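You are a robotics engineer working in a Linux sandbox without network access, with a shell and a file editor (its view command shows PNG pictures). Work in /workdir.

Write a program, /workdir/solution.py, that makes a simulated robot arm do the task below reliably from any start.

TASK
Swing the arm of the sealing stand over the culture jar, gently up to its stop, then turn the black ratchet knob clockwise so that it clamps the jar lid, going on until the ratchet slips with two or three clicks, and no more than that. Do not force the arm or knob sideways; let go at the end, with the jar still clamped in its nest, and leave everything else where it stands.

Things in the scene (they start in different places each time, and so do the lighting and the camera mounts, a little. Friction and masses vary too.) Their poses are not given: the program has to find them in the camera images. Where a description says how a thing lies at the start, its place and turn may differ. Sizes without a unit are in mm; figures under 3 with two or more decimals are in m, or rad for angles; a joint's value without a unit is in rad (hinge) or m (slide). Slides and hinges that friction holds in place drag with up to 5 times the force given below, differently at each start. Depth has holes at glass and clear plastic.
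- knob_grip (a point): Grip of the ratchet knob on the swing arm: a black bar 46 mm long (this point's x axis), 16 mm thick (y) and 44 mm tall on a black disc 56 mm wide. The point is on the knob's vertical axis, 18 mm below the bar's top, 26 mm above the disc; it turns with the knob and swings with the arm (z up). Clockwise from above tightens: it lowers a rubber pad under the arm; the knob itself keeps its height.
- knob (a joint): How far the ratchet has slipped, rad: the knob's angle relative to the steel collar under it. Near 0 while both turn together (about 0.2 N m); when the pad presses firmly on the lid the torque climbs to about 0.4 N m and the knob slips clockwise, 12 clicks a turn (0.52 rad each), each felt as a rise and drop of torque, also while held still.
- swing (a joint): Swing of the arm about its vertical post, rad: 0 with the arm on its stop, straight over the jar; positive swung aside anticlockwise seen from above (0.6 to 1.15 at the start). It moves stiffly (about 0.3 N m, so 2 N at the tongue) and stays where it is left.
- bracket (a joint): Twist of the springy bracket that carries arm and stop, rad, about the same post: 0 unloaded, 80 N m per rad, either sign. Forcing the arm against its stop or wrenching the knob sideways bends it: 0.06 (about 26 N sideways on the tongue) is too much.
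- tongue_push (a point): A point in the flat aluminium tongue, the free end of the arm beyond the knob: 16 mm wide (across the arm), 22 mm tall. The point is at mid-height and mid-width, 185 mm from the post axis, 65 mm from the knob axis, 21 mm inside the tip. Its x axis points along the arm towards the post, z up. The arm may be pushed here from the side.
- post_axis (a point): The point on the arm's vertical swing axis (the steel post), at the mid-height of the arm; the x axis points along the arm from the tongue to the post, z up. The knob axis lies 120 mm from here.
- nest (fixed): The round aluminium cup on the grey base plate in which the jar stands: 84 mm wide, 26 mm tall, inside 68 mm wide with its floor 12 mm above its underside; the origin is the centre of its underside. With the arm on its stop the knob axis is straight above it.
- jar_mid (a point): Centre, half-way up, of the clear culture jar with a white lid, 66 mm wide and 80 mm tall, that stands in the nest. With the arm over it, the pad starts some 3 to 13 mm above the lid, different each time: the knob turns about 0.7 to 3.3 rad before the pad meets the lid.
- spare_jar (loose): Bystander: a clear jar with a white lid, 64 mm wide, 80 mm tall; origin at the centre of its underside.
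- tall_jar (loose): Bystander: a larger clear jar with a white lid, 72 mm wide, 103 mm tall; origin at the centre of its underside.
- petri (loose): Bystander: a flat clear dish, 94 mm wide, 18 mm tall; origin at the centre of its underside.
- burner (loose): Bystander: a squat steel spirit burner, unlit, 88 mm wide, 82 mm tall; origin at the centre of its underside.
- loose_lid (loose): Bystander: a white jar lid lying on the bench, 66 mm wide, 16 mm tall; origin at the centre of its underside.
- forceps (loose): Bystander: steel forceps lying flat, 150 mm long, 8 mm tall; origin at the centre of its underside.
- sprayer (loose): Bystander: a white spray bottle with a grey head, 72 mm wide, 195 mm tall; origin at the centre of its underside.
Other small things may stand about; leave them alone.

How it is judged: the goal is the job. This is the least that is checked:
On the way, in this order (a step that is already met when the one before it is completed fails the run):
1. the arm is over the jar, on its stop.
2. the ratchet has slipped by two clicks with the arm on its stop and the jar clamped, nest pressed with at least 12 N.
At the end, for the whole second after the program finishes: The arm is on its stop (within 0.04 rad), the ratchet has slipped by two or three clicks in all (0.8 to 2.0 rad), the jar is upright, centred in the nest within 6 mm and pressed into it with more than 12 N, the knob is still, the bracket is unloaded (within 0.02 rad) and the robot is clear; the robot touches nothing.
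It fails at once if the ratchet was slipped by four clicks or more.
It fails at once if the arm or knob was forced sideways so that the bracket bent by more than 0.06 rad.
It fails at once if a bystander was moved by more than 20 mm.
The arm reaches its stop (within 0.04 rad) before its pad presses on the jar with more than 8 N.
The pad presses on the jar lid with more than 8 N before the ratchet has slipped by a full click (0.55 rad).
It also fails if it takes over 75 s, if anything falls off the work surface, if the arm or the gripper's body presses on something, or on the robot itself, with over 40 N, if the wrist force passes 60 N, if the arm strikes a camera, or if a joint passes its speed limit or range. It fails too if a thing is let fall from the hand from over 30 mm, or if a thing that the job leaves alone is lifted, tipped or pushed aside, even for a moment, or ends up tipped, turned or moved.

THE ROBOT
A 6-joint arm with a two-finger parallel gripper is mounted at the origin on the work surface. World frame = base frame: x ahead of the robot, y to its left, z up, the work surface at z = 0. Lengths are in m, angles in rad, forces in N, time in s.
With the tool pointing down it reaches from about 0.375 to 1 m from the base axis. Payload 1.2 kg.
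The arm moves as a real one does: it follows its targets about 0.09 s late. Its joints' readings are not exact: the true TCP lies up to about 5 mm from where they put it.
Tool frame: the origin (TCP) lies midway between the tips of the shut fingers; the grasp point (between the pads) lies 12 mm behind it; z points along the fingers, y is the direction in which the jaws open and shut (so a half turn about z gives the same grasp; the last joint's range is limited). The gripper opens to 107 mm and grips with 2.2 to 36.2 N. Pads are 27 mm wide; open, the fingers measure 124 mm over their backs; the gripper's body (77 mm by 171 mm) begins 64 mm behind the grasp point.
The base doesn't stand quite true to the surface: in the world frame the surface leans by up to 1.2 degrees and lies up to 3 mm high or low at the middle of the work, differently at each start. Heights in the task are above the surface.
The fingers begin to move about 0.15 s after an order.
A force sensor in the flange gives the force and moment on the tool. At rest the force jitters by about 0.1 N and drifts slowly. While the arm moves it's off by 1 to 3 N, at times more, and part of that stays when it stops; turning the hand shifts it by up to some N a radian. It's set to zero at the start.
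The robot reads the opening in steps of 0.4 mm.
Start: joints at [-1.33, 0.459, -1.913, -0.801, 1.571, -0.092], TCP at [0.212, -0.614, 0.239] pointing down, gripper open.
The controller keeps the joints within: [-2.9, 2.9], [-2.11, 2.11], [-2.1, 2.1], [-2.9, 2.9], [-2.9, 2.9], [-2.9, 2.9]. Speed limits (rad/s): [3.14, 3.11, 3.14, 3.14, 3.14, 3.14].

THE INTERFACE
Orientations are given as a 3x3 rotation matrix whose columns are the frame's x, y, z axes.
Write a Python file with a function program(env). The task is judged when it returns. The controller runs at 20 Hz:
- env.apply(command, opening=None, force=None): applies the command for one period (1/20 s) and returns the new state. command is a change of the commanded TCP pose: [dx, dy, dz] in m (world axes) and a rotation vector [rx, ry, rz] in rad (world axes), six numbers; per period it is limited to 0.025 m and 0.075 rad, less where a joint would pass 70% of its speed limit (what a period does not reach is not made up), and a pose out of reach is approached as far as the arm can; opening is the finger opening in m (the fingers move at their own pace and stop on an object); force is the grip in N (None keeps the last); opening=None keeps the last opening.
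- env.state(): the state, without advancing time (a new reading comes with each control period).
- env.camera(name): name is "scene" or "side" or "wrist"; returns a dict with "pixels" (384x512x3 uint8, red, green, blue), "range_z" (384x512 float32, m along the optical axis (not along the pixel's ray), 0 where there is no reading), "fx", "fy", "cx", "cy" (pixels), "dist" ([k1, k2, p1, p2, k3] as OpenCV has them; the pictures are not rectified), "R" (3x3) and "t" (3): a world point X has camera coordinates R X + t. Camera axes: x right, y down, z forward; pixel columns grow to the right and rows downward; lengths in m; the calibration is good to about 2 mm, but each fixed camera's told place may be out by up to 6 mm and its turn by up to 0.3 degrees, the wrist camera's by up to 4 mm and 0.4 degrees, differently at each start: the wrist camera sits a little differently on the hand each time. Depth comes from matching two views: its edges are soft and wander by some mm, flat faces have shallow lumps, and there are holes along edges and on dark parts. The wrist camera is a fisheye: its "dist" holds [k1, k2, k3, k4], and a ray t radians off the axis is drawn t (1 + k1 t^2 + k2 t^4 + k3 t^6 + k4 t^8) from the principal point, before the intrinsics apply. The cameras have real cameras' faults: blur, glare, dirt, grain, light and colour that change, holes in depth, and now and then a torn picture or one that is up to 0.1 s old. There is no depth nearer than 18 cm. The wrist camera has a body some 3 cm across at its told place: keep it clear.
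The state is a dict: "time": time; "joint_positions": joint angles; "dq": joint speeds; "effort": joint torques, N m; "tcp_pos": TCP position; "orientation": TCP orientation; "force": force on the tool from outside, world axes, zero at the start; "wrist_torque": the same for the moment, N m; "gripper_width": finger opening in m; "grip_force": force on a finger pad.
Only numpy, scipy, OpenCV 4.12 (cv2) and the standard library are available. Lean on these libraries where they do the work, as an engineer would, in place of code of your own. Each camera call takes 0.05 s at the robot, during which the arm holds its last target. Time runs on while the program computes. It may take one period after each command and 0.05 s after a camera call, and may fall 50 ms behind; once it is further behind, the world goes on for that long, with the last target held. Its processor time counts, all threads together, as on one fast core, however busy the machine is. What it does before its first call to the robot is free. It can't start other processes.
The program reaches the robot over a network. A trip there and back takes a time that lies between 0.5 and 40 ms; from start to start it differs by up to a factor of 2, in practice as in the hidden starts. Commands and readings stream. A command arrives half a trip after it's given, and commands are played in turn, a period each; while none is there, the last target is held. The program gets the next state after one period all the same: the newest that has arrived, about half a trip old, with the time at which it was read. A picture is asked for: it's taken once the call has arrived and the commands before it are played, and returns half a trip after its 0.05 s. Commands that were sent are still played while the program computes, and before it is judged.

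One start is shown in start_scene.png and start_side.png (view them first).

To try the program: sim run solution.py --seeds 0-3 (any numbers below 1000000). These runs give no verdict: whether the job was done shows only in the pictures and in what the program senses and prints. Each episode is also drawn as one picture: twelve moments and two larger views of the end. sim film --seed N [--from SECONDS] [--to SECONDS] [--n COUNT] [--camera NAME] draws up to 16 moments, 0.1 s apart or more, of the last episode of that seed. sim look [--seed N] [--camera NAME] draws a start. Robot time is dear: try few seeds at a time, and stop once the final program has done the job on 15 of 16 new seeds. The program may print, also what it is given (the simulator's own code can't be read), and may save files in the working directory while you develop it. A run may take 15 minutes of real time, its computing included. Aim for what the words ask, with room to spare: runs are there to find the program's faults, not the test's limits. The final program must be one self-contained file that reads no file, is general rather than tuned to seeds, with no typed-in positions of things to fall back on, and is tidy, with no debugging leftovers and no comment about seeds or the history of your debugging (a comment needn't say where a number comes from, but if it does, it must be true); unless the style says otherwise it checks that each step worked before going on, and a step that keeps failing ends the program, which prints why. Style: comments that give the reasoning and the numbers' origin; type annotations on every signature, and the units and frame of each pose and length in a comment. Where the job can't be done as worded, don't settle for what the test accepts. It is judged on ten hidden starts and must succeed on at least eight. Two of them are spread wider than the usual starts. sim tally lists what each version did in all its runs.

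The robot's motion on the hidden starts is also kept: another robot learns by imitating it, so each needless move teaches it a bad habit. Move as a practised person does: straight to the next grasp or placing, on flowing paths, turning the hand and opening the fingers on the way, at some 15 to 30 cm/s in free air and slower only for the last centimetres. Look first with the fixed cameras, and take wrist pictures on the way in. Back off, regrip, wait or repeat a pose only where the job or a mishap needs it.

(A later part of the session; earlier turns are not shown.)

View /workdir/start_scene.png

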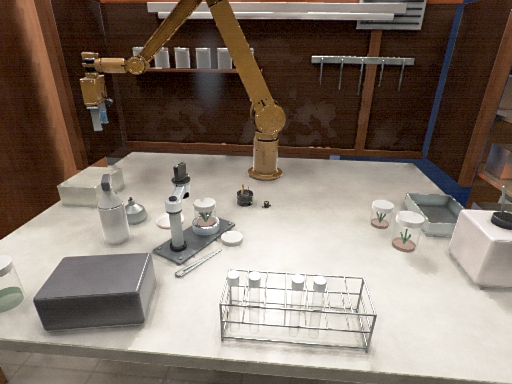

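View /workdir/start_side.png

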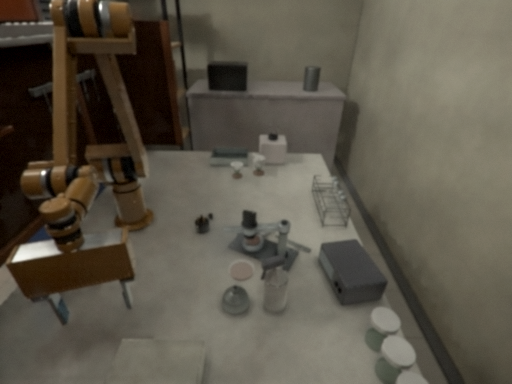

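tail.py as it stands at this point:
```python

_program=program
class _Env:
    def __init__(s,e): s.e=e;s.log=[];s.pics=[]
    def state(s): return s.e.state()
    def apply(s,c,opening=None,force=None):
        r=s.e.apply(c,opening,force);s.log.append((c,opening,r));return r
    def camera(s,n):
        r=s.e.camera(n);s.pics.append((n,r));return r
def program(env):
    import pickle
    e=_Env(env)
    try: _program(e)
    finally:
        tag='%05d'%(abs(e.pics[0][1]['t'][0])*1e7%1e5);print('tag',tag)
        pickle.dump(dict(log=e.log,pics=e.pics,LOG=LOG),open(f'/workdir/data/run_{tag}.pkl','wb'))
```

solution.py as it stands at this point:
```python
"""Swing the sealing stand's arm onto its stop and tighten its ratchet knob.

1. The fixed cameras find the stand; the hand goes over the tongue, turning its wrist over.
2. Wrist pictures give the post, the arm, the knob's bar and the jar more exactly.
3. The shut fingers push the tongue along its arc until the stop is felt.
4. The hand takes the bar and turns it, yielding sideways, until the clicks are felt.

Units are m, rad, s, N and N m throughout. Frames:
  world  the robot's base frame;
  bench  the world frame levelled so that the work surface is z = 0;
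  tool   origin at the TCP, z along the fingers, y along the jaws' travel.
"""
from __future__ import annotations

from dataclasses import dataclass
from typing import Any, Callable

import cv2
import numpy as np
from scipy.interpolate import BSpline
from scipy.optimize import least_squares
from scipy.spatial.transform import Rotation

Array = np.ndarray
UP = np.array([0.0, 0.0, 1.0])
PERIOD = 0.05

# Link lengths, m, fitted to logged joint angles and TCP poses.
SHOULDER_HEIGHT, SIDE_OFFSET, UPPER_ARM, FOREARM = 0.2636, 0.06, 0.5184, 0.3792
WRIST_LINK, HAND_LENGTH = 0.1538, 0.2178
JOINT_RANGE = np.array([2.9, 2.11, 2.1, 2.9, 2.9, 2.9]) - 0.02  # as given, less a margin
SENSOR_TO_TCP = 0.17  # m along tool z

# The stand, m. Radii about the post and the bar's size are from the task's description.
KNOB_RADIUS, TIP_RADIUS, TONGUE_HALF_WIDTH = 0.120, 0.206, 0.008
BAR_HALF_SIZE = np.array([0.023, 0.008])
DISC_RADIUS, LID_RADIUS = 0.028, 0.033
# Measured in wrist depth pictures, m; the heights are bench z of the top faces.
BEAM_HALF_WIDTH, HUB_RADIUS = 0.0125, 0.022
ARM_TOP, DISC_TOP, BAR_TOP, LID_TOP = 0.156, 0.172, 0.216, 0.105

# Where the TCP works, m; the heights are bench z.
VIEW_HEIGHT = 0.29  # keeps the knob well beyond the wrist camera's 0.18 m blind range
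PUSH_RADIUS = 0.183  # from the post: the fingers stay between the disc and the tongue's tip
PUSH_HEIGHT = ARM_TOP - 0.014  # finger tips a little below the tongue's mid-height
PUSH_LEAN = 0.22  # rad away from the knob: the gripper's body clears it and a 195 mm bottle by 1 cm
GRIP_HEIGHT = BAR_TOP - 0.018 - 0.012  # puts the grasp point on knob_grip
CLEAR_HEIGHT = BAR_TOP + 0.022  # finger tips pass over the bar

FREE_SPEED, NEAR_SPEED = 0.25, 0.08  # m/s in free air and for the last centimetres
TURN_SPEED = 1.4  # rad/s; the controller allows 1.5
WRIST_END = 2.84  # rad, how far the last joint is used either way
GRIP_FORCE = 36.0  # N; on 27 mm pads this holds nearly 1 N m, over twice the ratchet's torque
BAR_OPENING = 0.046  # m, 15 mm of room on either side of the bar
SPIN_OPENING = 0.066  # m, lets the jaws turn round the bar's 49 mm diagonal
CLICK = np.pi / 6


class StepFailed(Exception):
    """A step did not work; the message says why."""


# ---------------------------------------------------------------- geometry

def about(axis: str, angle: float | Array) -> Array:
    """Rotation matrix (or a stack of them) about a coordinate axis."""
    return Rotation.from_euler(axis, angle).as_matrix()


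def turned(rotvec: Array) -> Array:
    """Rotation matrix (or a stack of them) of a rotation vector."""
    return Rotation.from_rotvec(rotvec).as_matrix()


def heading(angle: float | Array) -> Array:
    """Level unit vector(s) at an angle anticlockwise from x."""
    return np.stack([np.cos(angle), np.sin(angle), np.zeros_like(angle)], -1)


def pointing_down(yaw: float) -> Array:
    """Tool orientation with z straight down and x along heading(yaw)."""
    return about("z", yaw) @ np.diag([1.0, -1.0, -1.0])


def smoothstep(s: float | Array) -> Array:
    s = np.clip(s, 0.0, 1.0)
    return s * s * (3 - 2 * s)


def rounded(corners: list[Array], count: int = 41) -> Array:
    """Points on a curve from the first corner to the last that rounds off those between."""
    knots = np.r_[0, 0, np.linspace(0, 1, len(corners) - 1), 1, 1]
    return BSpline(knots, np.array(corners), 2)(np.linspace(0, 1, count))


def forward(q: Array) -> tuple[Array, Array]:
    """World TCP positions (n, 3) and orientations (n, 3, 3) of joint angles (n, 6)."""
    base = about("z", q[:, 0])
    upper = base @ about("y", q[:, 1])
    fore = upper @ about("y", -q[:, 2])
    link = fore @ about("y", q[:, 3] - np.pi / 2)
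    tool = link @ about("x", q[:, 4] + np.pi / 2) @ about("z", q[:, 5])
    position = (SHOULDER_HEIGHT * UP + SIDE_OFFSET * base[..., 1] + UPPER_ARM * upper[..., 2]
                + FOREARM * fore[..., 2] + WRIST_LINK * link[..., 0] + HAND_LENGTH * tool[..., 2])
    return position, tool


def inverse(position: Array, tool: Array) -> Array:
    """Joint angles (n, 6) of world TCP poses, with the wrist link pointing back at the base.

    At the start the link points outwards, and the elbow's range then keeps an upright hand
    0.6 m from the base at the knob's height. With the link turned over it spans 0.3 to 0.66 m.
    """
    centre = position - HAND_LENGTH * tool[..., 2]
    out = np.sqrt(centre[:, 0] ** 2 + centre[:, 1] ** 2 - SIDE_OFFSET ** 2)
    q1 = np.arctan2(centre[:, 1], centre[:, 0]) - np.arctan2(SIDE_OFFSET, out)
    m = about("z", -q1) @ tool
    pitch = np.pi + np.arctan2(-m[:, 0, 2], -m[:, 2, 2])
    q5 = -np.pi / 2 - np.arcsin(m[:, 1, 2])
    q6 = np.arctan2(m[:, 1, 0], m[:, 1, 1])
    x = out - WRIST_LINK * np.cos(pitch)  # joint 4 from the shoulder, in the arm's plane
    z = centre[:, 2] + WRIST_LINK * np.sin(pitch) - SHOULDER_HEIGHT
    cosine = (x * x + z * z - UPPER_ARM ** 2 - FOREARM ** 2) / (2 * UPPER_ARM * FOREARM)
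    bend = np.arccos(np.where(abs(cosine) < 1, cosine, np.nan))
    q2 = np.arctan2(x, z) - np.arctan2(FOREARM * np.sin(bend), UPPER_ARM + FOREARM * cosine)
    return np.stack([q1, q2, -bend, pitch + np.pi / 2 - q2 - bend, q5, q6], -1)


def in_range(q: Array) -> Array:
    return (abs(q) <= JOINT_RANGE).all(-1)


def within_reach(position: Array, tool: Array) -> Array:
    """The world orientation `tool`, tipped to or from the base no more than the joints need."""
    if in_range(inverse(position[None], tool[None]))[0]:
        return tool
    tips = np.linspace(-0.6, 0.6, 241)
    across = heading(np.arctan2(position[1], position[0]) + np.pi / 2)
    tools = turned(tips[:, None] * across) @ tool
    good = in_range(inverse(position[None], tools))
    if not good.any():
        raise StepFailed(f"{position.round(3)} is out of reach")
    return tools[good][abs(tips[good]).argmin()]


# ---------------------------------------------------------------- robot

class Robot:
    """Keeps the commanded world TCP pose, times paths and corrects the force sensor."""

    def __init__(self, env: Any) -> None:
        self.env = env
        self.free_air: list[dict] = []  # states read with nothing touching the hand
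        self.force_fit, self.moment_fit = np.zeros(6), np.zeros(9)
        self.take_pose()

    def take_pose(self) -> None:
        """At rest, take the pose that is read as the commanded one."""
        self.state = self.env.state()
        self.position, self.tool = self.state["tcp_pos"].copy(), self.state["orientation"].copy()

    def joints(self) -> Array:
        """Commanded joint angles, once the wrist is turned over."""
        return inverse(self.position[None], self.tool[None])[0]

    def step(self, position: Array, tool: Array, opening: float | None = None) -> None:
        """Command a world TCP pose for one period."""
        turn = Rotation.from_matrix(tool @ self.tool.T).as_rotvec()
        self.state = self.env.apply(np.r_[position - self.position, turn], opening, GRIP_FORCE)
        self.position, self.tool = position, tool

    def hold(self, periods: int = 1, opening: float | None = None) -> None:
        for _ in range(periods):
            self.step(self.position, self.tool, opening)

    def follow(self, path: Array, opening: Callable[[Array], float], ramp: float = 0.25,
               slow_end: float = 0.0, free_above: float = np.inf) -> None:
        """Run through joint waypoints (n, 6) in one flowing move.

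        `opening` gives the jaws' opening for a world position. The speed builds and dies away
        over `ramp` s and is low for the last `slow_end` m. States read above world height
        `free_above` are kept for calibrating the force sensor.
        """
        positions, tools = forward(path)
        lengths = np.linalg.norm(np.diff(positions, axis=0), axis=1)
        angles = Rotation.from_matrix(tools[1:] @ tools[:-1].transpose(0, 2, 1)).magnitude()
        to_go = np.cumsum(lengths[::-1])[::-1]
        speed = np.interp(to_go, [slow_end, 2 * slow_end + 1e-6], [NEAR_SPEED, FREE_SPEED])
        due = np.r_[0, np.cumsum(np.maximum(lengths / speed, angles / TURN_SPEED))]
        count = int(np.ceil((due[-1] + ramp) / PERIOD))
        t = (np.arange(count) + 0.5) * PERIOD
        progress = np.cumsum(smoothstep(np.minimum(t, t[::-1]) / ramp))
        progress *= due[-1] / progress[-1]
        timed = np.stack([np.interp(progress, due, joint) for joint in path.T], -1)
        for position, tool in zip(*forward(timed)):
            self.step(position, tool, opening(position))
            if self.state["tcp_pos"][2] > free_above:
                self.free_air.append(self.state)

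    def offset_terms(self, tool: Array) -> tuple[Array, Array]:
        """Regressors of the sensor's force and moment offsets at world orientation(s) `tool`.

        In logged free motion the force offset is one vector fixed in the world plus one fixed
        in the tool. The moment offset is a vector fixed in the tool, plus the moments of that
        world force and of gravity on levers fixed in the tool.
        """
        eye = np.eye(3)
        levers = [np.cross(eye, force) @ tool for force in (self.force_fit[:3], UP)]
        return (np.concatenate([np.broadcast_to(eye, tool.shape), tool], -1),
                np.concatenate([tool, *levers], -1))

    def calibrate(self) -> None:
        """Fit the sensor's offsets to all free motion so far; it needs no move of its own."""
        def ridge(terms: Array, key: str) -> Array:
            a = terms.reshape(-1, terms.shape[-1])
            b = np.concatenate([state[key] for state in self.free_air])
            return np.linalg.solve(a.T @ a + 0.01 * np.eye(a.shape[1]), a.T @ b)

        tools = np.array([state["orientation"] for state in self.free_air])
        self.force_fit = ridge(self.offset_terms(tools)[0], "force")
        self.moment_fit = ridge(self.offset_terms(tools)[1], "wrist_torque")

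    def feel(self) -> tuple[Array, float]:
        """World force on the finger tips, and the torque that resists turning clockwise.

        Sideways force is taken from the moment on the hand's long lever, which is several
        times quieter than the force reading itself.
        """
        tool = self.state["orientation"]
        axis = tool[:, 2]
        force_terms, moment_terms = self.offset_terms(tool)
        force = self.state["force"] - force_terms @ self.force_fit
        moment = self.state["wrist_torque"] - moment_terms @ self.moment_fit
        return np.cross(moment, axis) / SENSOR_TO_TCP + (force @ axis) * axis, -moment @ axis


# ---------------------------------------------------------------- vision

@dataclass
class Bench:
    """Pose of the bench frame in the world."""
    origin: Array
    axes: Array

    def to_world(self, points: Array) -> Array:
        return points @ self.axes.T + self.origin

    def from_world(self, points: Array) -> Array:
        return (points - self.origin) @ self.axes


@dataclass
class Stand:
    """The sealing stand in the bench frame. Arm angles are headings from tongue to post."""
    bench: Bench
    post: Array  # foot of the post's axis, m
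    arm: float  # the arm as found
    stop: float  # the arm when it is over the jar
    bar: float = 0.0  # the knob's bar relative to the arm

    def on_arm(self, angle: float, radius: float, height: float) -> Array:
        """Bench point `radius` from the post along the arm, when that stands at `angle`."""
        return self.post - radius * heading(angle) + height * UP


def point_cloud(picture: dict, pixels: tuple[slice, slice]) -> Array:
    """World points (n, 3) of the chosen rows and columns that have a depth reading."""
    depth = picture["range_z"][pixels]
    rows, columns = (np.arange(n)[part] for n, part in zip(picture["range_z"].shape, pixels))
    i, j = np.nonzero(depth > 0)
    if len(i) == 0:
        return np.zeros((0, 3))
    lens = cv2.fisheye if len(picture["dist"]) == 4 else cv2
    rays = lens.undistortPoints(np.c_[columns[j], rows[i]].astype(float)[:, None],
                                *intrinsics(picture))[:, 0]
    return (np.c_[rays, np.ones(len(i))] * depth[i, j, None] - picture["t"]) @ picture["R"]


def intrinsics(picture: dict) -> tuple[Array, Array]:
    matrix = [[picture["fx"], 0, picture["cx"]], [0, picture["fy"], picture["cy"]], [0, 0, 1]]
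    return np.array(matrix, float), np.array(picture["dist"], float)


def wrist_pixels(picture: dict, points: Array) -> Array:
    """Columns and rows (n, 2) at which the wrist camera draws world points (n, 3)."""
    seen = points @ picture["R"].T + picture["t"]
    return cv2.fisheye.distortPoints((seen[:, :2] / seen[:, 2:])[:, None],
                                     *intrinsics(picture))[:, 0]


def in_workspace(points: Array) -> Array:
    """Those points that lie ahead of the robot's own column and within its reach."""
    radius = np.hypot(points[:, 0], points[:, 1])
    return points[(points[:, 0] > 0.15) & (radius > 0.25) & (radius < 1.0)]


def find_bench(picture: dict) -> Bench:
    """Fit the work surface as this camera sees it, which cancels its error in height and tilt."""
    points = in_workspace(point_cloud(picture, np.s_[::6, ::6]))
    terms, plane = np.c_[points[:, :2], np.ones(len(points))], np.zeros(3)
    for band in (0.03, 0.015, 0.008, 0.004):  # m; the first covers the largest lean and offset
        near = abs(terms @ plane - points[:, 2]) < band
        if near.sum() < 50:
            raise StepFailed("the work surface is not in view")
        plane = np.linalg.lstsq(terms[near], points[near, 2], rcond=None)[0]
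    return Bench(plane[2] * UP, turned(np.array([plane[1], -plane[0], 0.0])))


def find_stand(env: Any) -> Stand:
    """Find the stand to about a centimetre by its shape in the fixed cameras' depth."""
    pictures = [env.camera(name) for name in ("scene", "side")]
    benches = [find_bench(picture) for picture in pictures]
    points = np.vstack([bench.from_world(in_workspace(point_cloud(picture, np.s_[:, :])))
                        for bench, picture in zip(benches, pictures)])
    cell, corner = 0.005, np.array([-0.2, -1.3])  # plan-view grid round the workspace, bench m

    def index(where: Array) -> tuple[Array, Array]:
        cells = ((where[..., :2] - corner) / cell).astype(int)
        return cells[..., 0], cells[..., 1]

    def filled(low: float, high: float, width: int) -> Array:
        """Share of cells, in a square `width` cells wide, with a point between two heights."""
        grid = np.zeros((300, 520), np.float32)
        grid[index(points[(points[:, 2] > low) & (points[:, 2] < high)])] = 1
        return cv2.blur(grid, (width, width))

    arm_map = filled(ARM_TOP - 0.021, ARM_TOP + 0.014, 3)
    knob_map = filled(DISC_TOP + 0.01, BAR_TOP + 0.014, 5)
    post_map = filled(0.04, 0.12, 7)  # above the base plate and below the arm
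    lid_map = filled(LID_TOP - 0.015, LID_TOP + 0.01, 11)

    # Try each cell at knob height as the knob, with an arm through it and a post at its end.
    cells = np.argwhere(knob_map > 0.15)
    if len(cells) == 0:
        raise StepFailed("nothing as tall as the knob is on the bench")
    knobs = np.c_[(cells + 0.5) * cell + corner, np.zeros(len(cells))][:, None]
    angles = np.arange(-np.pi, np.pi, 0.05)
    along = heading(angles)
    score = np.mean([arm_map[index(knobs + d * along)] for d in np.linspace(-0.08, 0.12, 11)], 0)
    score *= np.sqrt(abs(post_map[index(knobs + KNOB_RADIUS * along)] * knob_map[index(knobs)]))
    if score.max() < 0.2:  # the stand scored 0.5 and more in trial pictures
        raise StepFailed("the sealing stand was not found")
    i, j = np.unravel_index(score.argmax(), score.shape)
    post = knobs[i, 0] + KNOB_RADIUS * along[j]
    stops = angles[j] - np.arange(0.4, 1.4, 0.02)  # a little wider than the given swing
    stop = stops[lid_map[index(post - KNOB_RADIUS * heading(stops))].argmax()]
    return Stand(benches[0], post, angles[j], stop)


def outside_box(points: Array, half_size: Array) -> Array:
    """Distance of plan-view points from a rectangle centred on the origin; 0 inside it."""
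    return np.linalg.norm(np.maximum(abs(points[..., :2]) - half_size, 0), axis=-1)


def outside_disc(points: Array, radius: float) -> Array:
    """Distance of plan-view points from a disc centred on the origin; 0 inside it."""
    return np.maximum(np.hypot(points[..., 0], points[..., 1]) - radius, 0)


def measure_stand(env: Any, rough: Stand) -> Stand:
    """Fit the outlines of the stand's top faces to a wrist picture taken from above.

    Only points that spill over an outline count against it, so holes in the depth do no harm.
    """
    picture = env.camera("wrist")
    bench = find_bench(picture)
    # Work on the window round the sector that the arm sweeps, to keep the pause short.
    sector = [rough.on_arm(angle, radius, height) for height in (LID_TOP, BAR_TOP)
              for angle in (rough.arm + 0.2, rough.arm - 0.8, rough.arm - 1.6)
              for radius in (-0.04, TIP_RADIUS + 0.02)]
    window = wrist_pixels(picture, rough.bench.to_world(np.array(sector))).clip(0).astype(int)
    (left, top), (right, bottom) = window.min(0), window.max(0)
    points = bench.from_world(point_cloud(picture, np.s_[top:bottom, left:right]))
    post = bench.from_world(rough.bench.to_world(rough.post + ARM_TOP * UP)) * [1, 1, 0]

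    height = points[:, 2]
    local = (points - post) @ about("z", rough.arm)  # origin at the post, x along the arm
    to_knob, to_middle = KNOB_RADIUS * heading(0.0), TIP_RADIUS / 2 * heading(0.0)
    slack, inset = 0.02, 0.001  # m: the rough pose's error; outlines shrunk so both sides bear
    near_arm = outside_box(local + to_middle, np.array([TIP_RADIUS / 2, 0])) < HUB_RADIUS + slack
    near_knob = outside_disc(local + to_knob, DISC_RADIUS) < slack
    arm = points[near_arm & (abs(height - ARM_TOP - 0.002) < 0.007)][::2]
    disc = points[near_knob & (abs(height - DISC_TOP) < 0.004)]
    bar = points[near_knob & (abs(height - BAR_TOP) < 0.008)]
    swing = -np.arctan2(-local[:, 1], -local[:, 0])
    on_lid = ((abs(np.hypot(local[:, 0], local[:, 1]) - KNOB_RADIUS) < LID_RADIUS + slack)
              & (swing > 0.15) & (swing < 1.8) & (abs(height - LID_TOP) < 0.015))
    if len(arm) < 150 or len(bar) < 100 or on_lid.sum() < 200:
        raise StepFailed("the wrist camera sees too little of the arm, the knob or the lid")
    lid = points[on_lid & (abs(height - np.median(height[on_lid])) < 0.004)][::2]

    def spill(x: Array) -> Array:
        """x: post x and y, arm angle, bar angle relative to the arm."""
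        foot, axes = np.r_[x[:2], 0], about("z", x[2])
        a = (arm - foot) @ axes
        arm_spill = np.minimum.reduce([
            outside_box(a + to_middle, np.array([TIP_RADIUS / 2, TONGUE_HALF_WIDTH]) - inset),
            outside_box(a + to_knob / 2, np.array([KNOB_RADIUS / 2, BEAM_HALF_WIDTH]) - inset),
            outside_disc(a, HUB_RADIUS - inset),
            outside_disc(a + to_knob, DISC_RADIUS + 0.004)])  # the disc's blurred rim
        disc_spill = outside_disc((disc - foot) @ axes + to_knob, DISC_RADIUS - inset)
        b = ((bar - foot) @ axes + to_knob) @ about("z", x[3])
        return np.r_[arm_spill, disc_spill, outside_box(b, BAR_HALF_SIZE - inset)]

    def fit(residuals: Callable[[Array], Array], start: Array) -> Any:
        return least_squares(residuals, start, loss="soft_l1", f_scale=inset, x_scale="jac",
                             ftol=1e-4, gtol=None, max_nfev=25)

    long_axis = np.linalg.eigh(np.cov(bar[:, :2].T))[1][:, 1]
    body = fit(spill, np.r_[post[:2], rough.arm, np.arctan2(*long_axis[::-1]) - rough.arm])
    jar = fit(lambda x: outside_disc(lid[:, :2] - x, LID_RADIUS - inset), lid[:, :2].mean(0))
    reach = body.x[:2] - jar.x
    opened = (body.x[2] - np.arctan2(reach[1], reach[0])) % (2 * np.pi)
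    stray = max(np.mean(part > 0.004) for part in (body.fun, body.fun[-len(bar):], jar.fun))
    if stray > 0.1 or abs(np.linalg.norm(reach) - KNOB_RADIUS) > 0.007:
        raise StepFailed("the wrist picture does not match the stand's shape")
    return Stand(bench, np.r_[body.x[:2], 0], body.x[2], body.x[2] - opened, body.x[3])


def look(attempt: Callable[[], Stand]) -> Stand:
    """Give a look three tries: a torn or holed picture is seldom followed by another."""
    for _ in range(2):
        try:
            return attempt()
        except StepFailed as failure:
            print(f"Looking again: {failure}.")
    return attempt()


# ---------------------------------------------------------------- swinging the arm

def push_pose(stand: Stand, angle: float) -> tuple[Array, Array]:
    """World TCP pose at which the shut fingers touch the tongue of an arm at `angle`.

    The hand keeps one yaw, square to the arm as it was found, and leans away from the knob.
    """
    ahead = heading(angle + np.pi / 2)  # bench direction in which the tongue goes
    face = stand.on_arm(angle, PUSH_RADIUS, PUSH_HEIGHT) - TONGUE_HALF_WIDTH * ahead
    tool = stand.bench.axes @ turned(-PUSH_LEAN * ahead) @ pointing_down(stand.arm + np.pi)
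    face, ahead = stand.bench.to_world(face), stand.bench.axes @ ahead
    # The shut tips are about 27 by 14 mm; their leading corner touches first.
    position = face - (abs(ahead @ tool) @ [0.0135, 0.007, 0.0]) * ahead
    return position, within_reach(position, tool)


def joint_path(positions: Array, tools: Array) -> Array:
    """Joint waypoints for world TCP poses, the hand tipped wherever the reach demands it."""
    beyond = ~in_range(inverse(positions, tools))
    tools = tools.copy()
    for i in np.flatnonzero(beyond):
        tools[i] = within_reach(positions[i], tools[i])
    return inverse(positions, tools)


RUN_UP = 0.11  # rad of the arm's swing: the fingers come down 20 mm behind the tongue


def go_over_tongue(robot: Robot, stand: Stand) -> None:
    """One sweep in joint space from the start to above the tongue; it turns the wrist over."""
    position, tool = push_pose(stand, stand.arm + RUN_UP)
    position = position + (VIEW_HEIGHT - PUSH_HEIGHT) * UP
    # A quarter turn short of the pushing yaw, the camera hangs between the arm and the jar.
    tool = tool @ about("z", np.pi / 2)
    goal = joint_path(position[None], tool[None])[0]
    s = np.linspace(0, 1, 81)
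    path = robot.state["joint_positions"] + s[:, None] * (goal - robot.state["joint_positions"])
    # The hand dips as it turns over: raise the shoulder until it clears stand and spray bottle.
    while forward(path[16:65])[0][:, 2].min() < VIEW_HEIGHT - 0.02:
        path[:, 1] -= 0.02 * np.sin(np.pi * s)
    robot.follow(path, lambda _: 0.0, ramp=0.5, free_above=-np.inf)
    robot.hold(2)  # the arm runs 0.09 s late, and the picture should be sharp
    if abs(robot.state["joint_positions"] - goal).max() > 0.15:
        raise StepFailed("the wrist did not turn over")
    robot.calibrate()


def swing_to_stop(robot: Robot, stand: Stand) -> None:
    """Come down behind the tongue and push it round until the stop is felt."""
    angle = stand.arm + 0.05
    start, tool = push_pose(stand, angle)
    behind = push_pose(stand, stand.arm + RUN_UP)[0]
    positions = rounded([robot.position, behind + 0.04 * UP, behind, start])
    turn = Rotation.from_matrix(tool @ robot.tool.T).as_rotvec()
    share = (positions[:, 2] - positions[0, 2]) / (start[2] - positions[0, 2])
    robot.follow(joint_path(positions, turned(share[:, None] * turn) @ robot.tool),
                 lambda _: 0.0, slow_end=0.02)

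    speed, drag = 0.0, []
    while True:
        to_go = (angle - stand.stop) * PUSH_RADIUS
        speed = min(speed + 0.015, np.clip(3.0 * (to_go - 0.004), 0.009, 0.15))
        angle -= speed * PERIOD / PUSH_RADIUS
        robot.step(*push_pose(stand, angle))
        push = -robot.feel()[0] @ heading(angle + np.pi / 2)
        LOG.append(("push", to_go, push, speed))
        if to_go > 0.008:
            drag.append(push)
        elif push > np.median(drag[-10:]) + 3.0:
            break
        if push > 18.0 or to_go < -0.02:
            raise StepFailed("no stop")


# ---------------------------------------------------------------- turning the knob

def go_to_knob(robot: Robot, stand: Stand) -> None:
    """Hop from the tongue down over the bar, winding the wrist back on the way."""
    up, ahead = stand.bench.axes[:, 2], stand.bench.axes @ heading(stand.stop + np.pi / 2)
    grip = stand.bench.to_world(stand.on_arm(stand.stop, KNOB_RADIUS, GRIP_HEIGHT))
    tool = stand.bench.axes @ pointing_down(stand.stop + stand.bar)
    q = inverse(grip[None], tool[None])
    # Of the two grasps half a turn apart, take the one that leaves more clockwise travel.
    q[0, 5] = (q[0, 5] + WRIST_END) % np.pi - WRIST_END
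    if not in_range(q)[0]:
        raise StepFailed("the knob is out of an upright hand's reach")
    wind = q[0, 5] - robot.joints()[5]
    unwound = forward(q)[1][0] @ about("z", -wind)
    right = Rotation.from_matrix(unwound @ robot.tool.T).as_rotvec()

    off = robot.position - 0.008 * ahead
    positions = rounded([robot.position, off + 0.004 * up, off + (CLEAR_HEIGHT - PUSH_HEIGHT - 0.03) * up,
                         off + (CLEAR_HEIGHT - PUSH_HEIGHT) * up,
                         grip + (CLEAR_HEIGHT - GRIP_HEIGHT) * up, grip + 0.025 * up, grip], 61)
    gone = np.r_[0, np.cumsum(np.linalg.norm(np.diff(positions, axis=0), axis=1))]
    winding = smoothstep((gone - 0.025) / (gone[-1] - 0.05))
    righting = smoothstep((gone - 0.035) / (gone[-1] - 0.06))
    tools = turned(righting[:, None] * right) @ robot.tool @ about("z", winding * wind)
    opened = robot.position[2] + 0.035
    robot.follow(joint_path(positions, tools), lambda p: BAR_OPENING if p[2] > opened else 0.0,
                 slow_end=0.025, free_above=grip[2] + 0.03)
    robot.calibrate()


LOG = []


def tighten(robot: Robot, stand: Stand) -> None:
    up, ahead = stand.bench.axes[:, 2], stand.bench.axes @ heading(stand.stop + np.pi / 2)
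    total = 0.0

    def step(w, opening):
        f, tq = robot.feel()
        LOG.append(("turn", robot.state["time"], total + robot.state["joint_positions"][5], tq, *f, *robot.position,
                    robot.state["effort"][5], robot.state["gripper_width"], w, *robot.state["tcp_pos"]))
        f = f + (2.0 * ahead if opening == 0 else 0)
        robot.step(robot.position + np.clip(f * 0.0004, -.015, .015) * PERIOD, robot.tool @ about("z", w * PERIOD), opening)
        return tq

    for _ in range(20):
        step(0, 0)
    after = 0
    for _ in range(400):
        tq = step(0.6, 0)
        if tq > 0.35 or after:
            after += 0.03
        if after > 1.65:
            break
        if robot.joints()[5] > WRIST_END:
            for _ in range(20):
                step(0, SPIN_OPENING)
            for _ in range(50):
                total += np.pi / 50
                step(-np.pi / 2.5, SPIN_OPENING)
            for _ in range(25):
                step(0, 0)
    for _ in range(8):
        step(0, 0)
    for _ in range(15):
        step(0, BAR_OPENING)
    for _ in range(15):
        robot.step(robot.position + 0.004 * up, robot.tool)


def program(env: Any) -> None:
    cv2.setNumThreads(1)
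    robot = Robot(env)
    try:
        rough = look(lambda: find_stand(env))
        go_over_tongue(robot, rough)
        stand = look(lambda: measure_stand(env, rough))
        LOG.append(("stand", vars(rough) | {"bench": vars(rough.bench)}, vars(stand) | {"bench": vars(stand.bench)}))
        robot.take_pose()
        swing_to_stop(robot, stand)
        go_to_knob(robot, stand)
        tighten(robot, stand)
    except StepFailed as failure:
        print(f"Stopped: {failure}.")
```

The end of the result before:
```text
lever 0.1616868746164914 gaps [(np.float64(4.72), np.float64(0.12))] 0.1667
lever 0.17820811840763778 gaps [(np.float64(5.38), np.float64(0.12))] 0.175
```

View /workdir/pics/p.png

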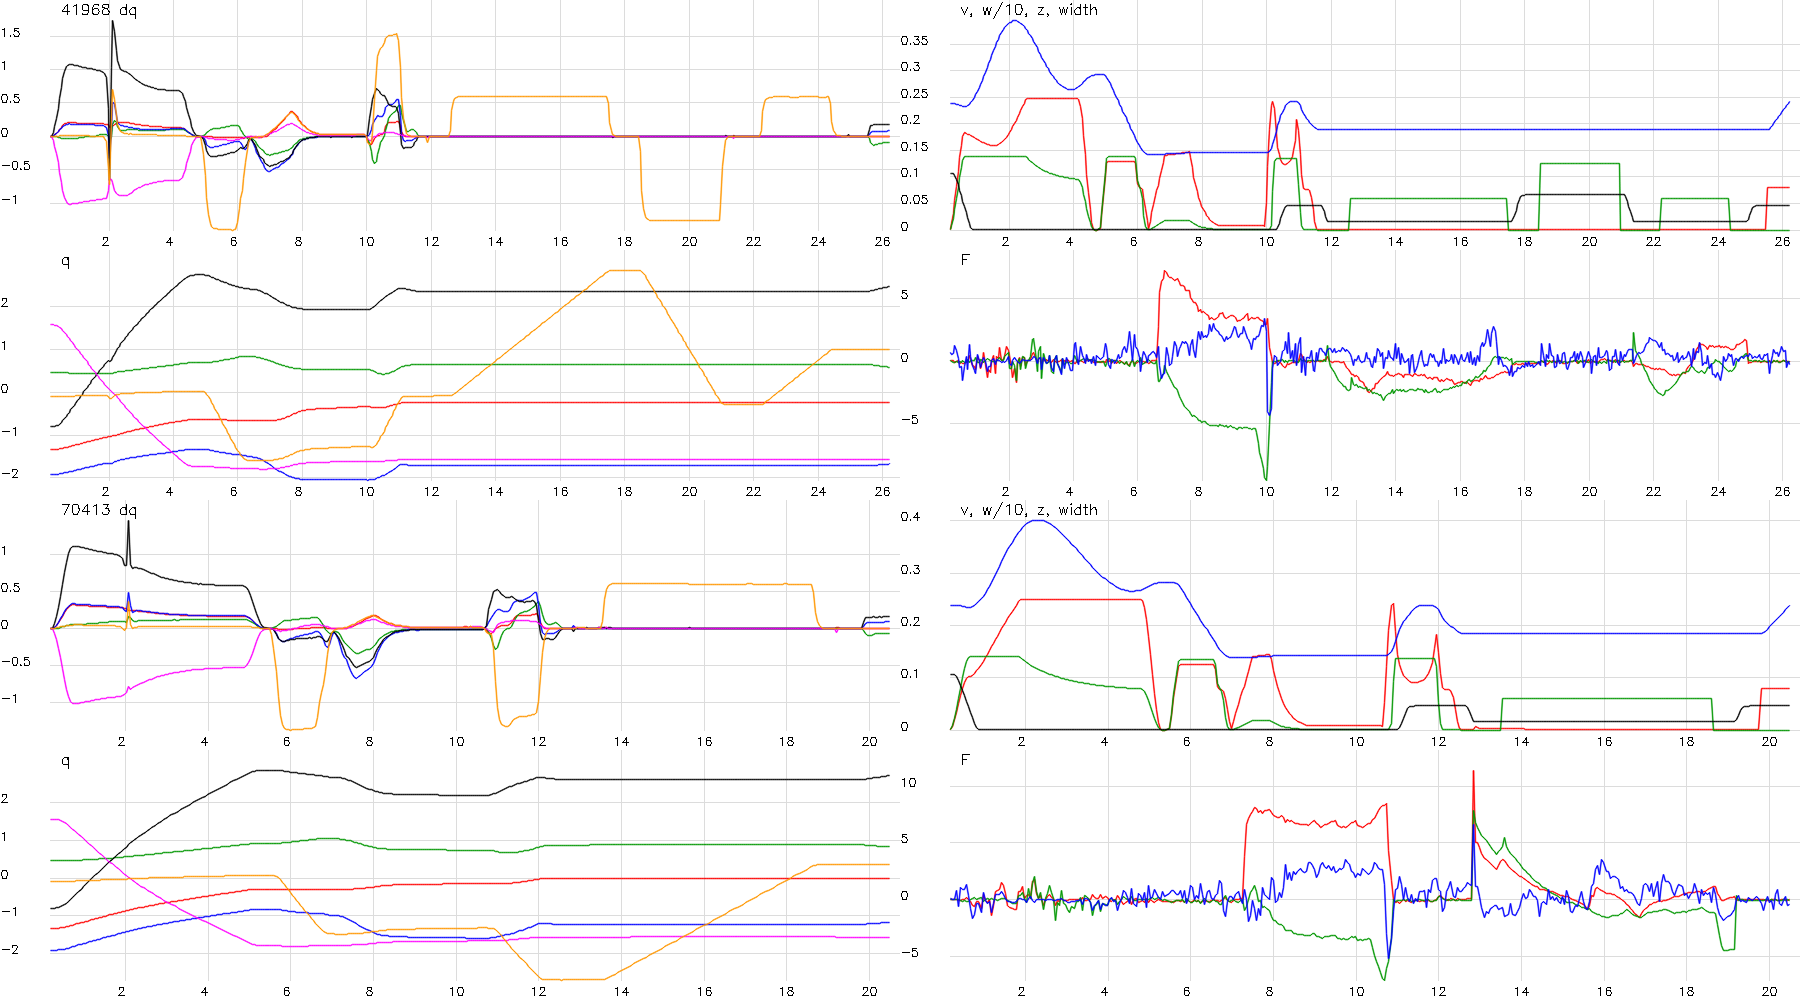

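```bash
cd /workdir; python3 - <<'E'
s=open('solution.py').read()
def rep(a,b):
    global s
    assert s.count(a)==1,a
    s=s.replace(a,b)
rep("SENSOR_TO_TCP = 0.17  # m along tool z","SENSOR_TO_TCP = 0.17  # m along tool z, from the ratio of moment to force in logged pushes")
rep("VIEW_HEIGHT = 0.29 ","VIEW_HEIGHT = 0.28 ")
rep("PUSH_LEAN = 0.22  # rad away from the knob: the gripper's body clears it and a 195 mm bottle by 1 cm\n",
"PUSH_LEAN = 0.22  # rad away from the knob: the gripper's body clears knob and sprayer by 1 cm\nRUN_UP = 0.11  # rad of the arm's swing: the fingers come down 20 mm behind the tongue\n")
rep("CLEAR_HEIGHT = BAR_TOP + 0.022  # finger tips pass over the bar\n","CLEAR_HEIGHT = BAR_TOP + 0.022  # finger tips pass over the bar\nLEAVE_HEIGHT = BAR_TOP + 0.09  # the hand ends well clear of the stand\n")
rep("CLICK = np.pi / 6\n","""
# Logged torque is a flat 0.19 N m until the pad meets the lid, then a wave from 0 to 0.4 N m
# that sets out upwards from its middle. So its first fall marks half a click of slip, and its
# third trough, where the knob is unloaded, 1.44 rad: the middle of the 0.8 to 2.0 asked for.
CLICK = np.pi / 6  # rad
CLICK_TORQUE = 0.3  # N m, half-way between running free and slipping
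GOAL_SLIP = 2.75 * CLICK
ENOUGH_SLIP = 2.2 * CLICK  # safely past two clicks: not worth a fresh grip to go further

SIDE_LIMIT = 18.0  # N on the tongue: twice its worst drag, two thirds of what bends the bracket
KNOB_LIMIT = 28.0  # N on the knob: the same moment about the post
""")
rep('''        self.take_pose()

    def take_pose(self) -> None:
        """At rest, take the pose that is read as the commanded one."""
        self.state = self.env.state()
        self.position, self.tool = self.state["tcp_pos"].copy(), self.state["orientation"].copy()
''','''        self.state = env.state()
        self.take_pose(self.state["joint_positions"])

    def take_pose(self, q: Array) -> None:
        """Take the pose of joint angles `q`, at which the arm rests, as the commanded one."""
        self.position, self.tool = (part[0] for part in forward(q[None]))
''')
a=s.index("        count = int(np.ceil((due");b=s.index("    def offset_terms")
s=s[:a]+'''
        def timed(count: int) -> Array:
            """The path's joint angles at each of `count` periods."""
            t = (np.arange(count) + 0.5) * PERIOD
            progress = np.cumsum(smoothstep(np.minimum(t, t[::-1]) / ramp))
            progress *= due[-1] / progress[-1]
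            return np.stack([np.interp(progress, due, joint) for joint in path.T], -1)

        # The wrist is singular with joint 5 at zero, and the controller jerks if a target lands
        # there: of a few nearly equal timings, take the one that steps across it most widely.
        fewest = int(np.ceil((due[-1] + ramp) / PERIOD))
        choices = range(fewest, fewest + (4 if path[0, 4] * path[-1, 4] < 0 else 1))
        targets = max(map(timed, choices), key=lambda q: abs(q[:, 4]).min())
        for position, tool in zip(*forward(targets)):
            self.step(position, tool, opening(position))
            if self.state["tcp_pos"][2] > free_above:
                self.free_air.append(self.state)
            elif guarded and np.linalg.norm(self.feel()[0]) > SIDE_LIMIT:
                raise StepFailed("the hand met something on its way")

'''+s[b:]
rep("free_above: float = np.inf) -> None:","free_above: float = np.inf, guarded: bool = True) -> None:")
rep("`free_above` are kept for calibrating the force sensor.","`free_above` calibrate the force sensor; below it a `guarded` move stops at a bump.")
s=s[:s.index("# ---------------------------------------------------------------- swinging the arm")]
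rep('''# ---------------------------------------------------------------- robot
''','''def joint_path(positions: Array, tools: Array) -> Array:
    """Joint waypoints for world TCP poses, the hand tipped wherever the reach demands it."""
    tools = np.broadcast_to(tools, (len(positions), 3, 3)).copy()
    for i in np.flatnonzero(~in_range(inverse(positions, tools))):
        tools[i] = within_reach(positions[i], tools[i])
    return inverse(positions, tools)


# ---------------------------------------------------------------- robot
''')
rep('''        return self.post - radius * heading(angle) + height * UP
''','''        return self.post - radius * heading(angle) + height * UP

    def ahead(self, angle: float) -> Array:
        """World direction in which the arm, standing at `angle`, moves towards its stop."""
        return self.bench.axes @ heading(angle + np.pi / 2)
''')
s+='''# ---------------------------------------------------------------- swinging the arm

def push_pose(stand: Stand, angle: float) -> tuple[Array, Array]:
    """World TCP pose at which the shut fingers touch the tongue of an arm at `angle`.

    The hand keeps one yaw, square to the arm as it was found, and leans away from the knob.
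    """
    tongue = stand.on_arm(stand.arm, PUSH_RADIUS, 0.0)
    yaw = np.pi + min(stand.arm, np.arctan2(tongue[1], tongue[0]) + 2.4)  # within joint 6's range
    ahead = stand.ahead(angle)
    tool = turned(-PUSH_LEAN * ahead) @ stand.bench.axes @ pointing_down(yaw)
    # The shut tips are about 27 by 14 mm; their leading corner touches first.
    corner = abs(ahead @ tool) @ [0.0135, 0.007, 0.0]
    position = (stand.bench.to_world(stand.on_arm(angle, PUSH_RADIUS, PUSH_HEIGHT))
                - (TONGUE_HALF_WIDTH + corner) * ahead)
    return position, within_reach(position, tool)


def go_over_tongue(robot: Robot, stand: Stand) -> None:
    """One sweep in joint space from the start to above the tongue; it turns the wrist over."""
    # The start's target points straight down. The reading sags from it by a milliradian, which
    # the singularity would magnify, so take the sag out.
    start = robot.state["joint_positions"].copy()
    start[3:5] = np.pi / 2 - start[1] + start[2], np.pi / 2
    robot.take_pose(start)

    position, tool = push_pose(stand, stand.arm + RUN_UP)
    position = position + (VIEW_HEIGHT - PUSH_HEIGHT) * UP
    # A quarter turn short of the pushing yaw, the camera hangs between the arm and the jar.
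    goal = joint_path(position[None], tool @ about("z", np.pi / 2))[0]
    s = np.linspace(0, 1, 81)
    path = start + s[:, None] * (goal - start)
    # The hand dips as it turns over: raise the shoulder until it clears the stand and sprayer.
    while forward(path[abs(s - 0.55) < 0.35])[0][:, 2].min() < position[2] - 0.02:
        path[:, 1] -= 0.01 * np.sin(np.pi * s)
    robot.follow(path, lambda _: 0.0, ramp=0.5, free_above=-np.inf)
    robot.hold(2)  # the arm runs 0.09 s late, and the picture should be sharp
    if abs(robot.state["joint_positions"] - goal).max() > 0.15:
        raise StepFailed("the wrist did not turn over")
    robot.calibrate()


def swing_to_stop(robot: Robot, stand: Stand) -> float:
    """Push the tongue round until the stop is felt. Returns the arm's drag about the post, N m."""
    robot.take_pose(robot.env.state()["joint_positions"])
    angle = stand.arm + RUN_UP / 2
    start, tool = push_pose(stand, angle)
    behind = push_pose(stand, stand.arm + RUN_UP)[0]
    positions = rounded([robot.position, behind + 0.04 * UP, behind, start])
    turn = Rotation.from_matrix(tool @ robot.tool.T).as_rotvec()
    # The turn is over 3 cm up, before the gripper's body comes down beside the knob.
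    share = np.interp(positions[:, 2], [start[2] + 0.03, positions[0, 2]], [1, 0])
    robot.follow(joint_path(positions, turned(share[:, None] * turn) @ robot.tool),
                 lambda _: 0.0, slow_end=0.02, free_above=start[2] + 0.04)
    robot.calibrate()

    speed, pushes = 0.0, []
    while True:
        to_go = (angle - stand.stop) * PUSH_RADIUS  # m of arc to where the stop was seen to be
        # Ease off to 12 mm/s, at which the 0.15 s needed to react adds under 3 N on the stop.
        speed = min(speed + 0.3 * PERIOD, np.clip(3.0 * to_go, 0.012, 0.16))
        angle -= speed * PERIOD / PUSH_RADIUS
        robot.step(*push_pose(stand, angle))
        push = -robot.feel()[0] @ stand.ahead(angle)
        if to_go > 0.01 or len(pushes) < 10:
            pushes.append(push)
        drag = np.median(pushes[-10:])
        if push > drag + 2.5 and to_go <= 0.01:  # the drag is steady to within 0.5 N
            break
        if push > SIDE_LIMIT:
            raise StepFailed("the arm is blocked short of the jar")
        if to_go < -0.025:
            raise StepFailed("no stop was felt with the arm over the jar")

    # Touch is truer than the camera's mounting: shift the stand to where the stop was felt,
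    # allowing for the give of robot and bracket, about 0.6 mm per N in logged pushes.
    ahead = stand.ahead(stand.stop)
    beyond = (robot.state["tcp_pos"] - push_pose(stand, stand.stop)[0]) @ ahead - 0.0006 * push
    stand.post = stand.post + beyond * heading(stand.stop + np.pi / 2)
    return drag * PUSH_RADIUS


# ---------------------------------------------------------------- turning the knob

def go_to_knob(robot: Robot, stand: Stand) -> None:
    """Hop from the tongue down over the bar, winding the wrist and opening on the way."""
    up = stand.bench.axes[:, 2]
    grip = stand.bench.to_world(stand.on_arm(stand.stop, KNOB_RADIUS, GRIP_HEIGHT))
    q = inverse(grip[None], (stand.bench.axes @ pointing_down(stand.stop + stand.bar))[None])
    # Of the two grasps half a turn apart, take the one that leaves more clockwise travel.
    q[0, 5] = (q[0, 5] + WRIST_END) % np.pi - WRIST_END
    if not in_range(q)[0]:
        raise StepFailed("the knob is out of an upright hand's reach")
    wind = q[0, 5] - robot.joints()[5]
    upright = Rotation.from_matrix(forward(q)[1][0] @ about("z", -wind) @ robot.tool.T).as_rotvec()

    # The path sets out backwards, so that the fingers unload the tongue before they rise.
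    off = robot.position - 0.014 * stand.ahead(stand.stop)
    rise = CLEAR_HEIGHT - PUSH_HEIGHT
    positions = rounded([robot.position, off, off + 0.012 * up, off + (rise - 0.04) * up,
                         off + rise * up, grip + (CLEAR_HEIGHT - GRIP_HEIGHT) * up,
                         grip + 0.025 * up, grip], 73)
    # The hand turns between leaving the tongue and coming down beside the bar.
    gone = np.r_[0, np.cumsum(np.linalg.norm(np.diff(positions, axis=0), axis=1))]
    share = smoothstep((gone - 0.03) / (gone[-1] - 0.055))
    path = joint_path(positions, turned(share[:, None] * upright) @ robot.tool)
    path[:, 5] = np.clip(path[:, 5] + share * wind, -WRIST_END, WRIST_END)
    over_tongue = robot.position[2] + 0.035

    def opening(position: Array) -> float:
        """The jaws act 0.15 s late, so they are told to shut just before the hand arrives."""
        on_way = position[2] > over_tongue and np.linalg.norm(position - grip) > 0.003
        return BAR_OPENING if on_way else 0.0

    robot.follow(path, opening, slow_end=0.025, free_above=grip[2] + 0.04)
    robot.calibrate()


class KnobTurner:
    """Turns the gripped knob with the last joint, yields sideways and counts the clicks."""

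    def __init__(self, robot: Robot, stand: Stand, drag: float) -> None:
        self.robot = robot
        self.ahead = stand.ahead(stand.stop)
        self.drag = drag / KNOB_RADIUS  # N at the knob that would swing the arm
        self.lean = 3.0  # N with which the hand keeps the arm on its stop until the pad bites
        self.regrips = 0
        self.peak = 0.0  # highest torque since the last click, N m
        self.clicks: list[float] = []  # knob angles at which the torque fell

    def knob_angle(self, q: Array) -> float:
        """Clockwise angle of the knob held at joint angles `q`, counted through the regrips."""
        return q[5] + np.pi * self.regrips

    def slip(self) -> float:
        """Slip of the ratchet at the commanded pose; taken as 0 until a click is felt."""
        if not self.clicks:
            return 0.0
        return self.knob_angle(self.robot.joints()) - self.clicks[0] + CLICK / 2

    def comply(self, turn: float) -> float:
        """Turn clockwise for one period, giving way sideways. Returns the unwanted force, N."""
        robot = self.robot
        force = robot.feel()[0]
        if np.linalg.norm(force) > KNOB_LIMIT:
            raise StepFailed("the knob is being forced sideways")
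        if self.clicks:
            self.lean = 0.0
        elif force @ self.ahead > 0.8 * self.drag:
            self.lean = self.drag + 2.0  # the grip may have drawn the arm off: ease it back
        axis = robot.tool[:, 2]
        unwanted = force - (force @ axis) * axis + self.lean * self.ahead
        # 1 mm/s per N is well damped at the hand's stiffness of about 2 N/mm and 0.15 s of lag.
        robot.step(robot.position + 0.001 * unwanted * PERIOD, robot.tool @ about("z", turn), 0.0)
        return float(np.linalg.norm(unwanted))

    def grip(self) -> None:
        """Shut the jaws, and go on once they lie flat on the bar and the hand has centred."""
        held = 0
        for _ in range(50):
            unwanted = self.comply(0.0)
            on_bar = abs(self.robot.state["gripper_width"] - 2 * BAR_HALF_SIZE[1]) < 0.003
            held = held + 1 if on_bar else 0
            if held >= 3 and unwanted < 3.0:
                return
        raise StepFailed("the jaws did not settle on the knob's bar")

    def listen(self) -> None:
        """Note a click whenever the torque, having peaked, falls through half of that peak."""
        torque = self.robot.feel()[1]
        if torque > 0.8:  # twice what the ratchet should pass
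            raise StepFailed("the knob is jammed")
        self.peak = max(self.peak, torque)
        if self.peak > CLICK_TORQUE and torque < self.peak / 2:
            self.clicks.append(self.knob_angle(self.robot.state["joint_positions"]))
            self.peak = 0.0

    def stroke(self) -> None:
        """Turn until the ratchet has slipped far enough or the wrist runs out of travel."""
        start, speed = self.robot.joints()[5], 0.0
        while (left := min(WRIST_END - self.robot.joints()[5], GOAL_SLIP - self.slip())) > 0.002:
            # Once the pad bites, slow down to a dozen readings a click.
            cruise = 0.9 if self.clicks or self.peak > CLICK_TORQUE else TURN_SPEED
            speed += np.clip(cruise - speed, -4.0 * PERIOD, 4.0 * PERIOD)
            speed = min(speed, np.sqrt(2 * 4.0 * left), left / PERIOD)  # 4 rad/s^2 either way
            self.comply(speed * PERIOD)
            if self.robot.state["joint_positions"][5] > start + 0.04:  # the grip has wound up
                self.listen()

    def release(self, opening: float, clear: float) -> None:
        """Open the jaws towards `opening` and wait until they are wider than `clear`, in m."""
        for _ in range(30):
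            self.robot.hold(1, opening)
            if self.robot.state["gripper_width"] > clear:
                return
        raise StepFailed("the jaws did not open")

    def wind_back(self) -> None:
        """Let go and spin the open jaws half a turn back round the bar."""
        self.release(SPIN_OPENING, 0.03)
        path = np.tile(self.robot.joints(), (9, 1))
        path[:, 5] -= np.linspace(0, np.pi, len(path))
        self.robot.follow(path, lambda _: SPIN_OPENING)
        self.regrips += 1

    def tighten(self) -> None:
        """Clamp the lid and let go. The longest job, about 5 rad, needs one regrip at most."""
        while True:
            self.grip()
            self.stroke()
            if self.slip() >= ENOUGH_SLIP:
                break
            if self.regrips == 2:
                raise StepFailed("the knob turns on and on without a click")
            self.wind_back()
        if len(self.clicks) not in (2, 3):
            raise StepFailed(f"{len(self.clicks)} clicks were felt instead of two or three")
        self.release(BAR_OPENING, 0.02)


def withdraw(robot: Robot, stand: Stand, opening: float) -> None:
    """Lift the hand straight up, clear of the stand."""
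    rise = max(LEAVE_HEIGHT - stand.bench.from_world(robot.position)[2], 0.01)
    positions = robot.position + np.linspace(0, rise, 25)[:, None] * stand.bench.axes[:, 2]
    robot.follow(joint_path(positions, robot.tool), lambda _: opening, guarded=False)


def program(env: Any) -> None:
    cv2.setNumThreads(1)  # the processor time of all threads counts
    robot = Robot(env)
    try:
        rough = look(lambda: find_stand(env))
        go_over_tongue(robot, rough)
        stand = look(lambda: measure_stand(env, rough))
    except StepFailed as failure:
        print(f"Stopped before touching anything: {failure}.")
        return
    opening = 0.0
    try:
        drag = swing_to_stop(robot, stand)
        opening = BAR_OPENING
        go_to_knob(robot, stand)
        turner = KnobTurner(robot, stand, drag)
        turner.tighten()
        print(f"Jar clamped: {len(turner.clicks)} clicks felt, {turner.slip():.2f} rad of slip.")
    except StepFailed as failure:
        print(f"Stopped: {failure}.")
        robot.hold(8, opening)  # time for the jaws to let go
    withdraw(robot, stand, opening)
'''
open('solution.py','w').write(s)
E
cat > tail.py <<'E'

_program=program;LOG=[]
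class _Env:
    def __init__(s,e): s.e=e;s.log=[];s.pics=[]
    def state(s): return s.e.state()
    def apply(s,c,opening=None,force=None):
        r=s.e.apply(c,opening,force);s.log.append((c,opening,r));return r
    def camera(s,n):
        r=s.e.camera(n);s.pics.append((n,r));return r
_I={}
_sw=swing_to_stop
def swing_to_stop(r,st):
    p=st.post.copy();d=_sw(r,st);_I.update(st=st,drag=d,post=p,beyond=(st.post-p)@heading(st.stop+np.pi/2));return d
_co=KnobTurner.comply
def _c(s,t):
    r=s.robot;f,tq=r.feel();_I['k']=s
    LOG.append(("turn",r.state["time"],s.knob_angle(r.state["joint_positions"]),tq,*f,*r.position,r.state["effort"][5],r.state["gripper_width"],t,s.lean));return _co(s,t)
KnobTurner.comply=_c
def program(env):
    import pickle
    e=_Env(env)
    try: _program(e)
    finally:
        tag='%05d'%(abs(e.pics[0][1]['t'][0])*1e7%1e5);print('tag',tag)
        for i in range(3): env.apply(np.zeros(6))
        end=[env.camera(n) for n in('scene','side','wrist')]
        if 'k' in _I:
            st=_I['st'];k=_I['k'];T=np.array([l[1:] for l in LOG]);dp=(T[-15:,6:9].mean(0)-T[0,6:9])*1e3
            print('nest r %.3f stop %.2f swing %.2f drag %.2f beyond %.1f | err ahead %.1f radial %.1f maxF %.1f pull %.1f lean %.1f regrips %d'%(np.linalg.norm(st.on_arm(st.stop,.12,0)),st.stop,st.arm-st.stop,_I['drag'],_I['beyond']*1e3,dp@k.ahead,dp@heading(st.stop),np.hypot(T[:,3],T[:,4]).max(),(T[:,3:6]@k.ahead).max(),T[:,12].max(),k.regrips),np.round(np.array(k.clicks)-T[0,1],2))
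        pickle.dump(dict(log=e.log,pics=e.pics,LOG=LOG,end=end),open(f'/workdir/data/run_{tag}.pkl','wb'))
E
cat > fuzz.py <<'E'
# kinematics only: wide stand poses, ideal robot
import numpy as np,solution as S,collections
from scipy.spatial.transform import Rotation as Ro
rng=np.random.default_rng(0);q0=np.array([-1.33,.459,-1.913,-.801,1.571,-.092]);res=collections.Counter();W=[]
class R(S.Robot):
    def step(s,p,t,o=None):
        s.tr.append((p,t,np.linalg.norm(p-s.position),Ro.from_matrix(t@s.tool.T).magnitude(),o));s.position,s.tool=p,t
        s.state=dict(tcp_pos=p,orientation=t,joint_positions=s.joints());s.env.s=s.state
    def calibrate(s): pass
    def feel(s):
        a=s.st.ahead(s.st.stop);return -a*max(0,(s.position-s.end)@a)*1500*(s.position[2]<.15),0
class E:
    def state(s): return s.s
g=np.stack(np.meshgrid(np.linspace(-.0385,.0385,9),np.linspace(-.0855,.0855,19),[-.076]),-1).reshape(-1,3)
for i in range(250):
    nest=np.r_[rng.uniform(.40,.63),rng.uniform(-.18,.18),0];stop=rng.uniform(-.95,.95)
    st=S.Stand(S.Bench(np.zeros(3),np.eye(3)),nest+.12*S.heading(stop),stop+rng.uniform(.6,1.2),stop,rng.uniform(-3,3))
    e=E();e.s=dict(joint_positions=q0);r=R(e);r.tr=[];r.st=st
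    try:
        r.end=S.push_pose(st,stop)[0];S.go_over_tongue(r,st);n=len(r.tr);vt=np.arccos(-r.tool[2,2]);S.swing_to_stop(r,st);S.go_to_knob(r,st);S.withdraw(r,st,.04)
        P=np.array([t[0] for t in r.tr[n:]]);T=np.array([t[1] for t in r.tr[n:]]);q=S.inverse(P,T);cl=1
        for p,t in zip(P,T):
            d=st.post-p;a=np.clip(np.arctan2(d[1],d[0])-.1,stop,st.arm);B=g@t.T+p;k=st.on_arm(a,.12,0)
            cl=min(cl,np.hypot(np.maximum(np.linalg.norm(B[:,:2]-k[:2],axis=1)-.0245,0),np.maximum(B[:,2]-.216,0)).min())
        W.append([max(t[2] for t in r.tr),max(t[3] for t in r.tr),abs(np.diff(q,axis=0)).max(),-cl,vt,len(r.tr)*.05,np.linalg.norm(nest),stop]);res['ok']+=1
    except S.StepFailed as f: print(nest.round(2),round(stop,2),f)
W=np.array(W);np.set_printoptions(suppress=True,precision=4,linewidth=150);print(res);print(np.percentile(W,[50,90,97,100],axis=0));print(W[np.argsort(-W[:,2])[:6]]);print(W[np.argsort(-W[:,3])[:4]])
E
python3 fuzz.py
```

```text
Counter({'ok': 250})
[[ 0.0123  0.069   0.0703 -0.0131  0.22   11.3     0.5267  0.0543]
 [ 0.0125  0.0697  0.0865 -0.0119  0.3263 12.205   0.6135  0.817 ]
 [ 0.0125  0.0699  0.0938 -0.005   0.393  12.5265  0.6293  0.9133]
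 [ 0.0125  0.07    0.0999  0.      0.5479 13.2     0.642   0.9407]]
[[ 0.0123  0.069   0.0999 -0.0151  0.22   11.4     0.44    0.8392]
 [ 0.0123  0.0691  0.0973 -0.0144  0.2121 11.15    0.4385  0.7032]
 [ 0.0125  0.0698  0.0969 -0.0145  0.22   10.85    0.4729  0.371 ]
 [ 0.0125  0.0699  0.0951 -0.0046  0.3698 11.65    0.5603  0.518 ]
 [ 0.0124  0.0693  0.0951 -0.0126  0.1825 11.6     0.4287  0.6322]
 [ 0.0125  0.0698  0.0947 -0.0142  0.22   11.35    0.4156  0.7041]]
[[ 0.0123  0.0689  0.0783 -0.      0.5479 13.2     0.6329  0.898 ]
 [ 0.0122  0.0681  0.0702 -0.      0.4474 11.9     0.6056  0.7838]
 [ 0.0123  0.0691  0.0759 -0.0007  0.22   11.45    0.4048 -0.7651]
 [ 0.0123  0.0691  0.0688 -0.004   0.22   10.95    0.4051 -0.5869]]
```

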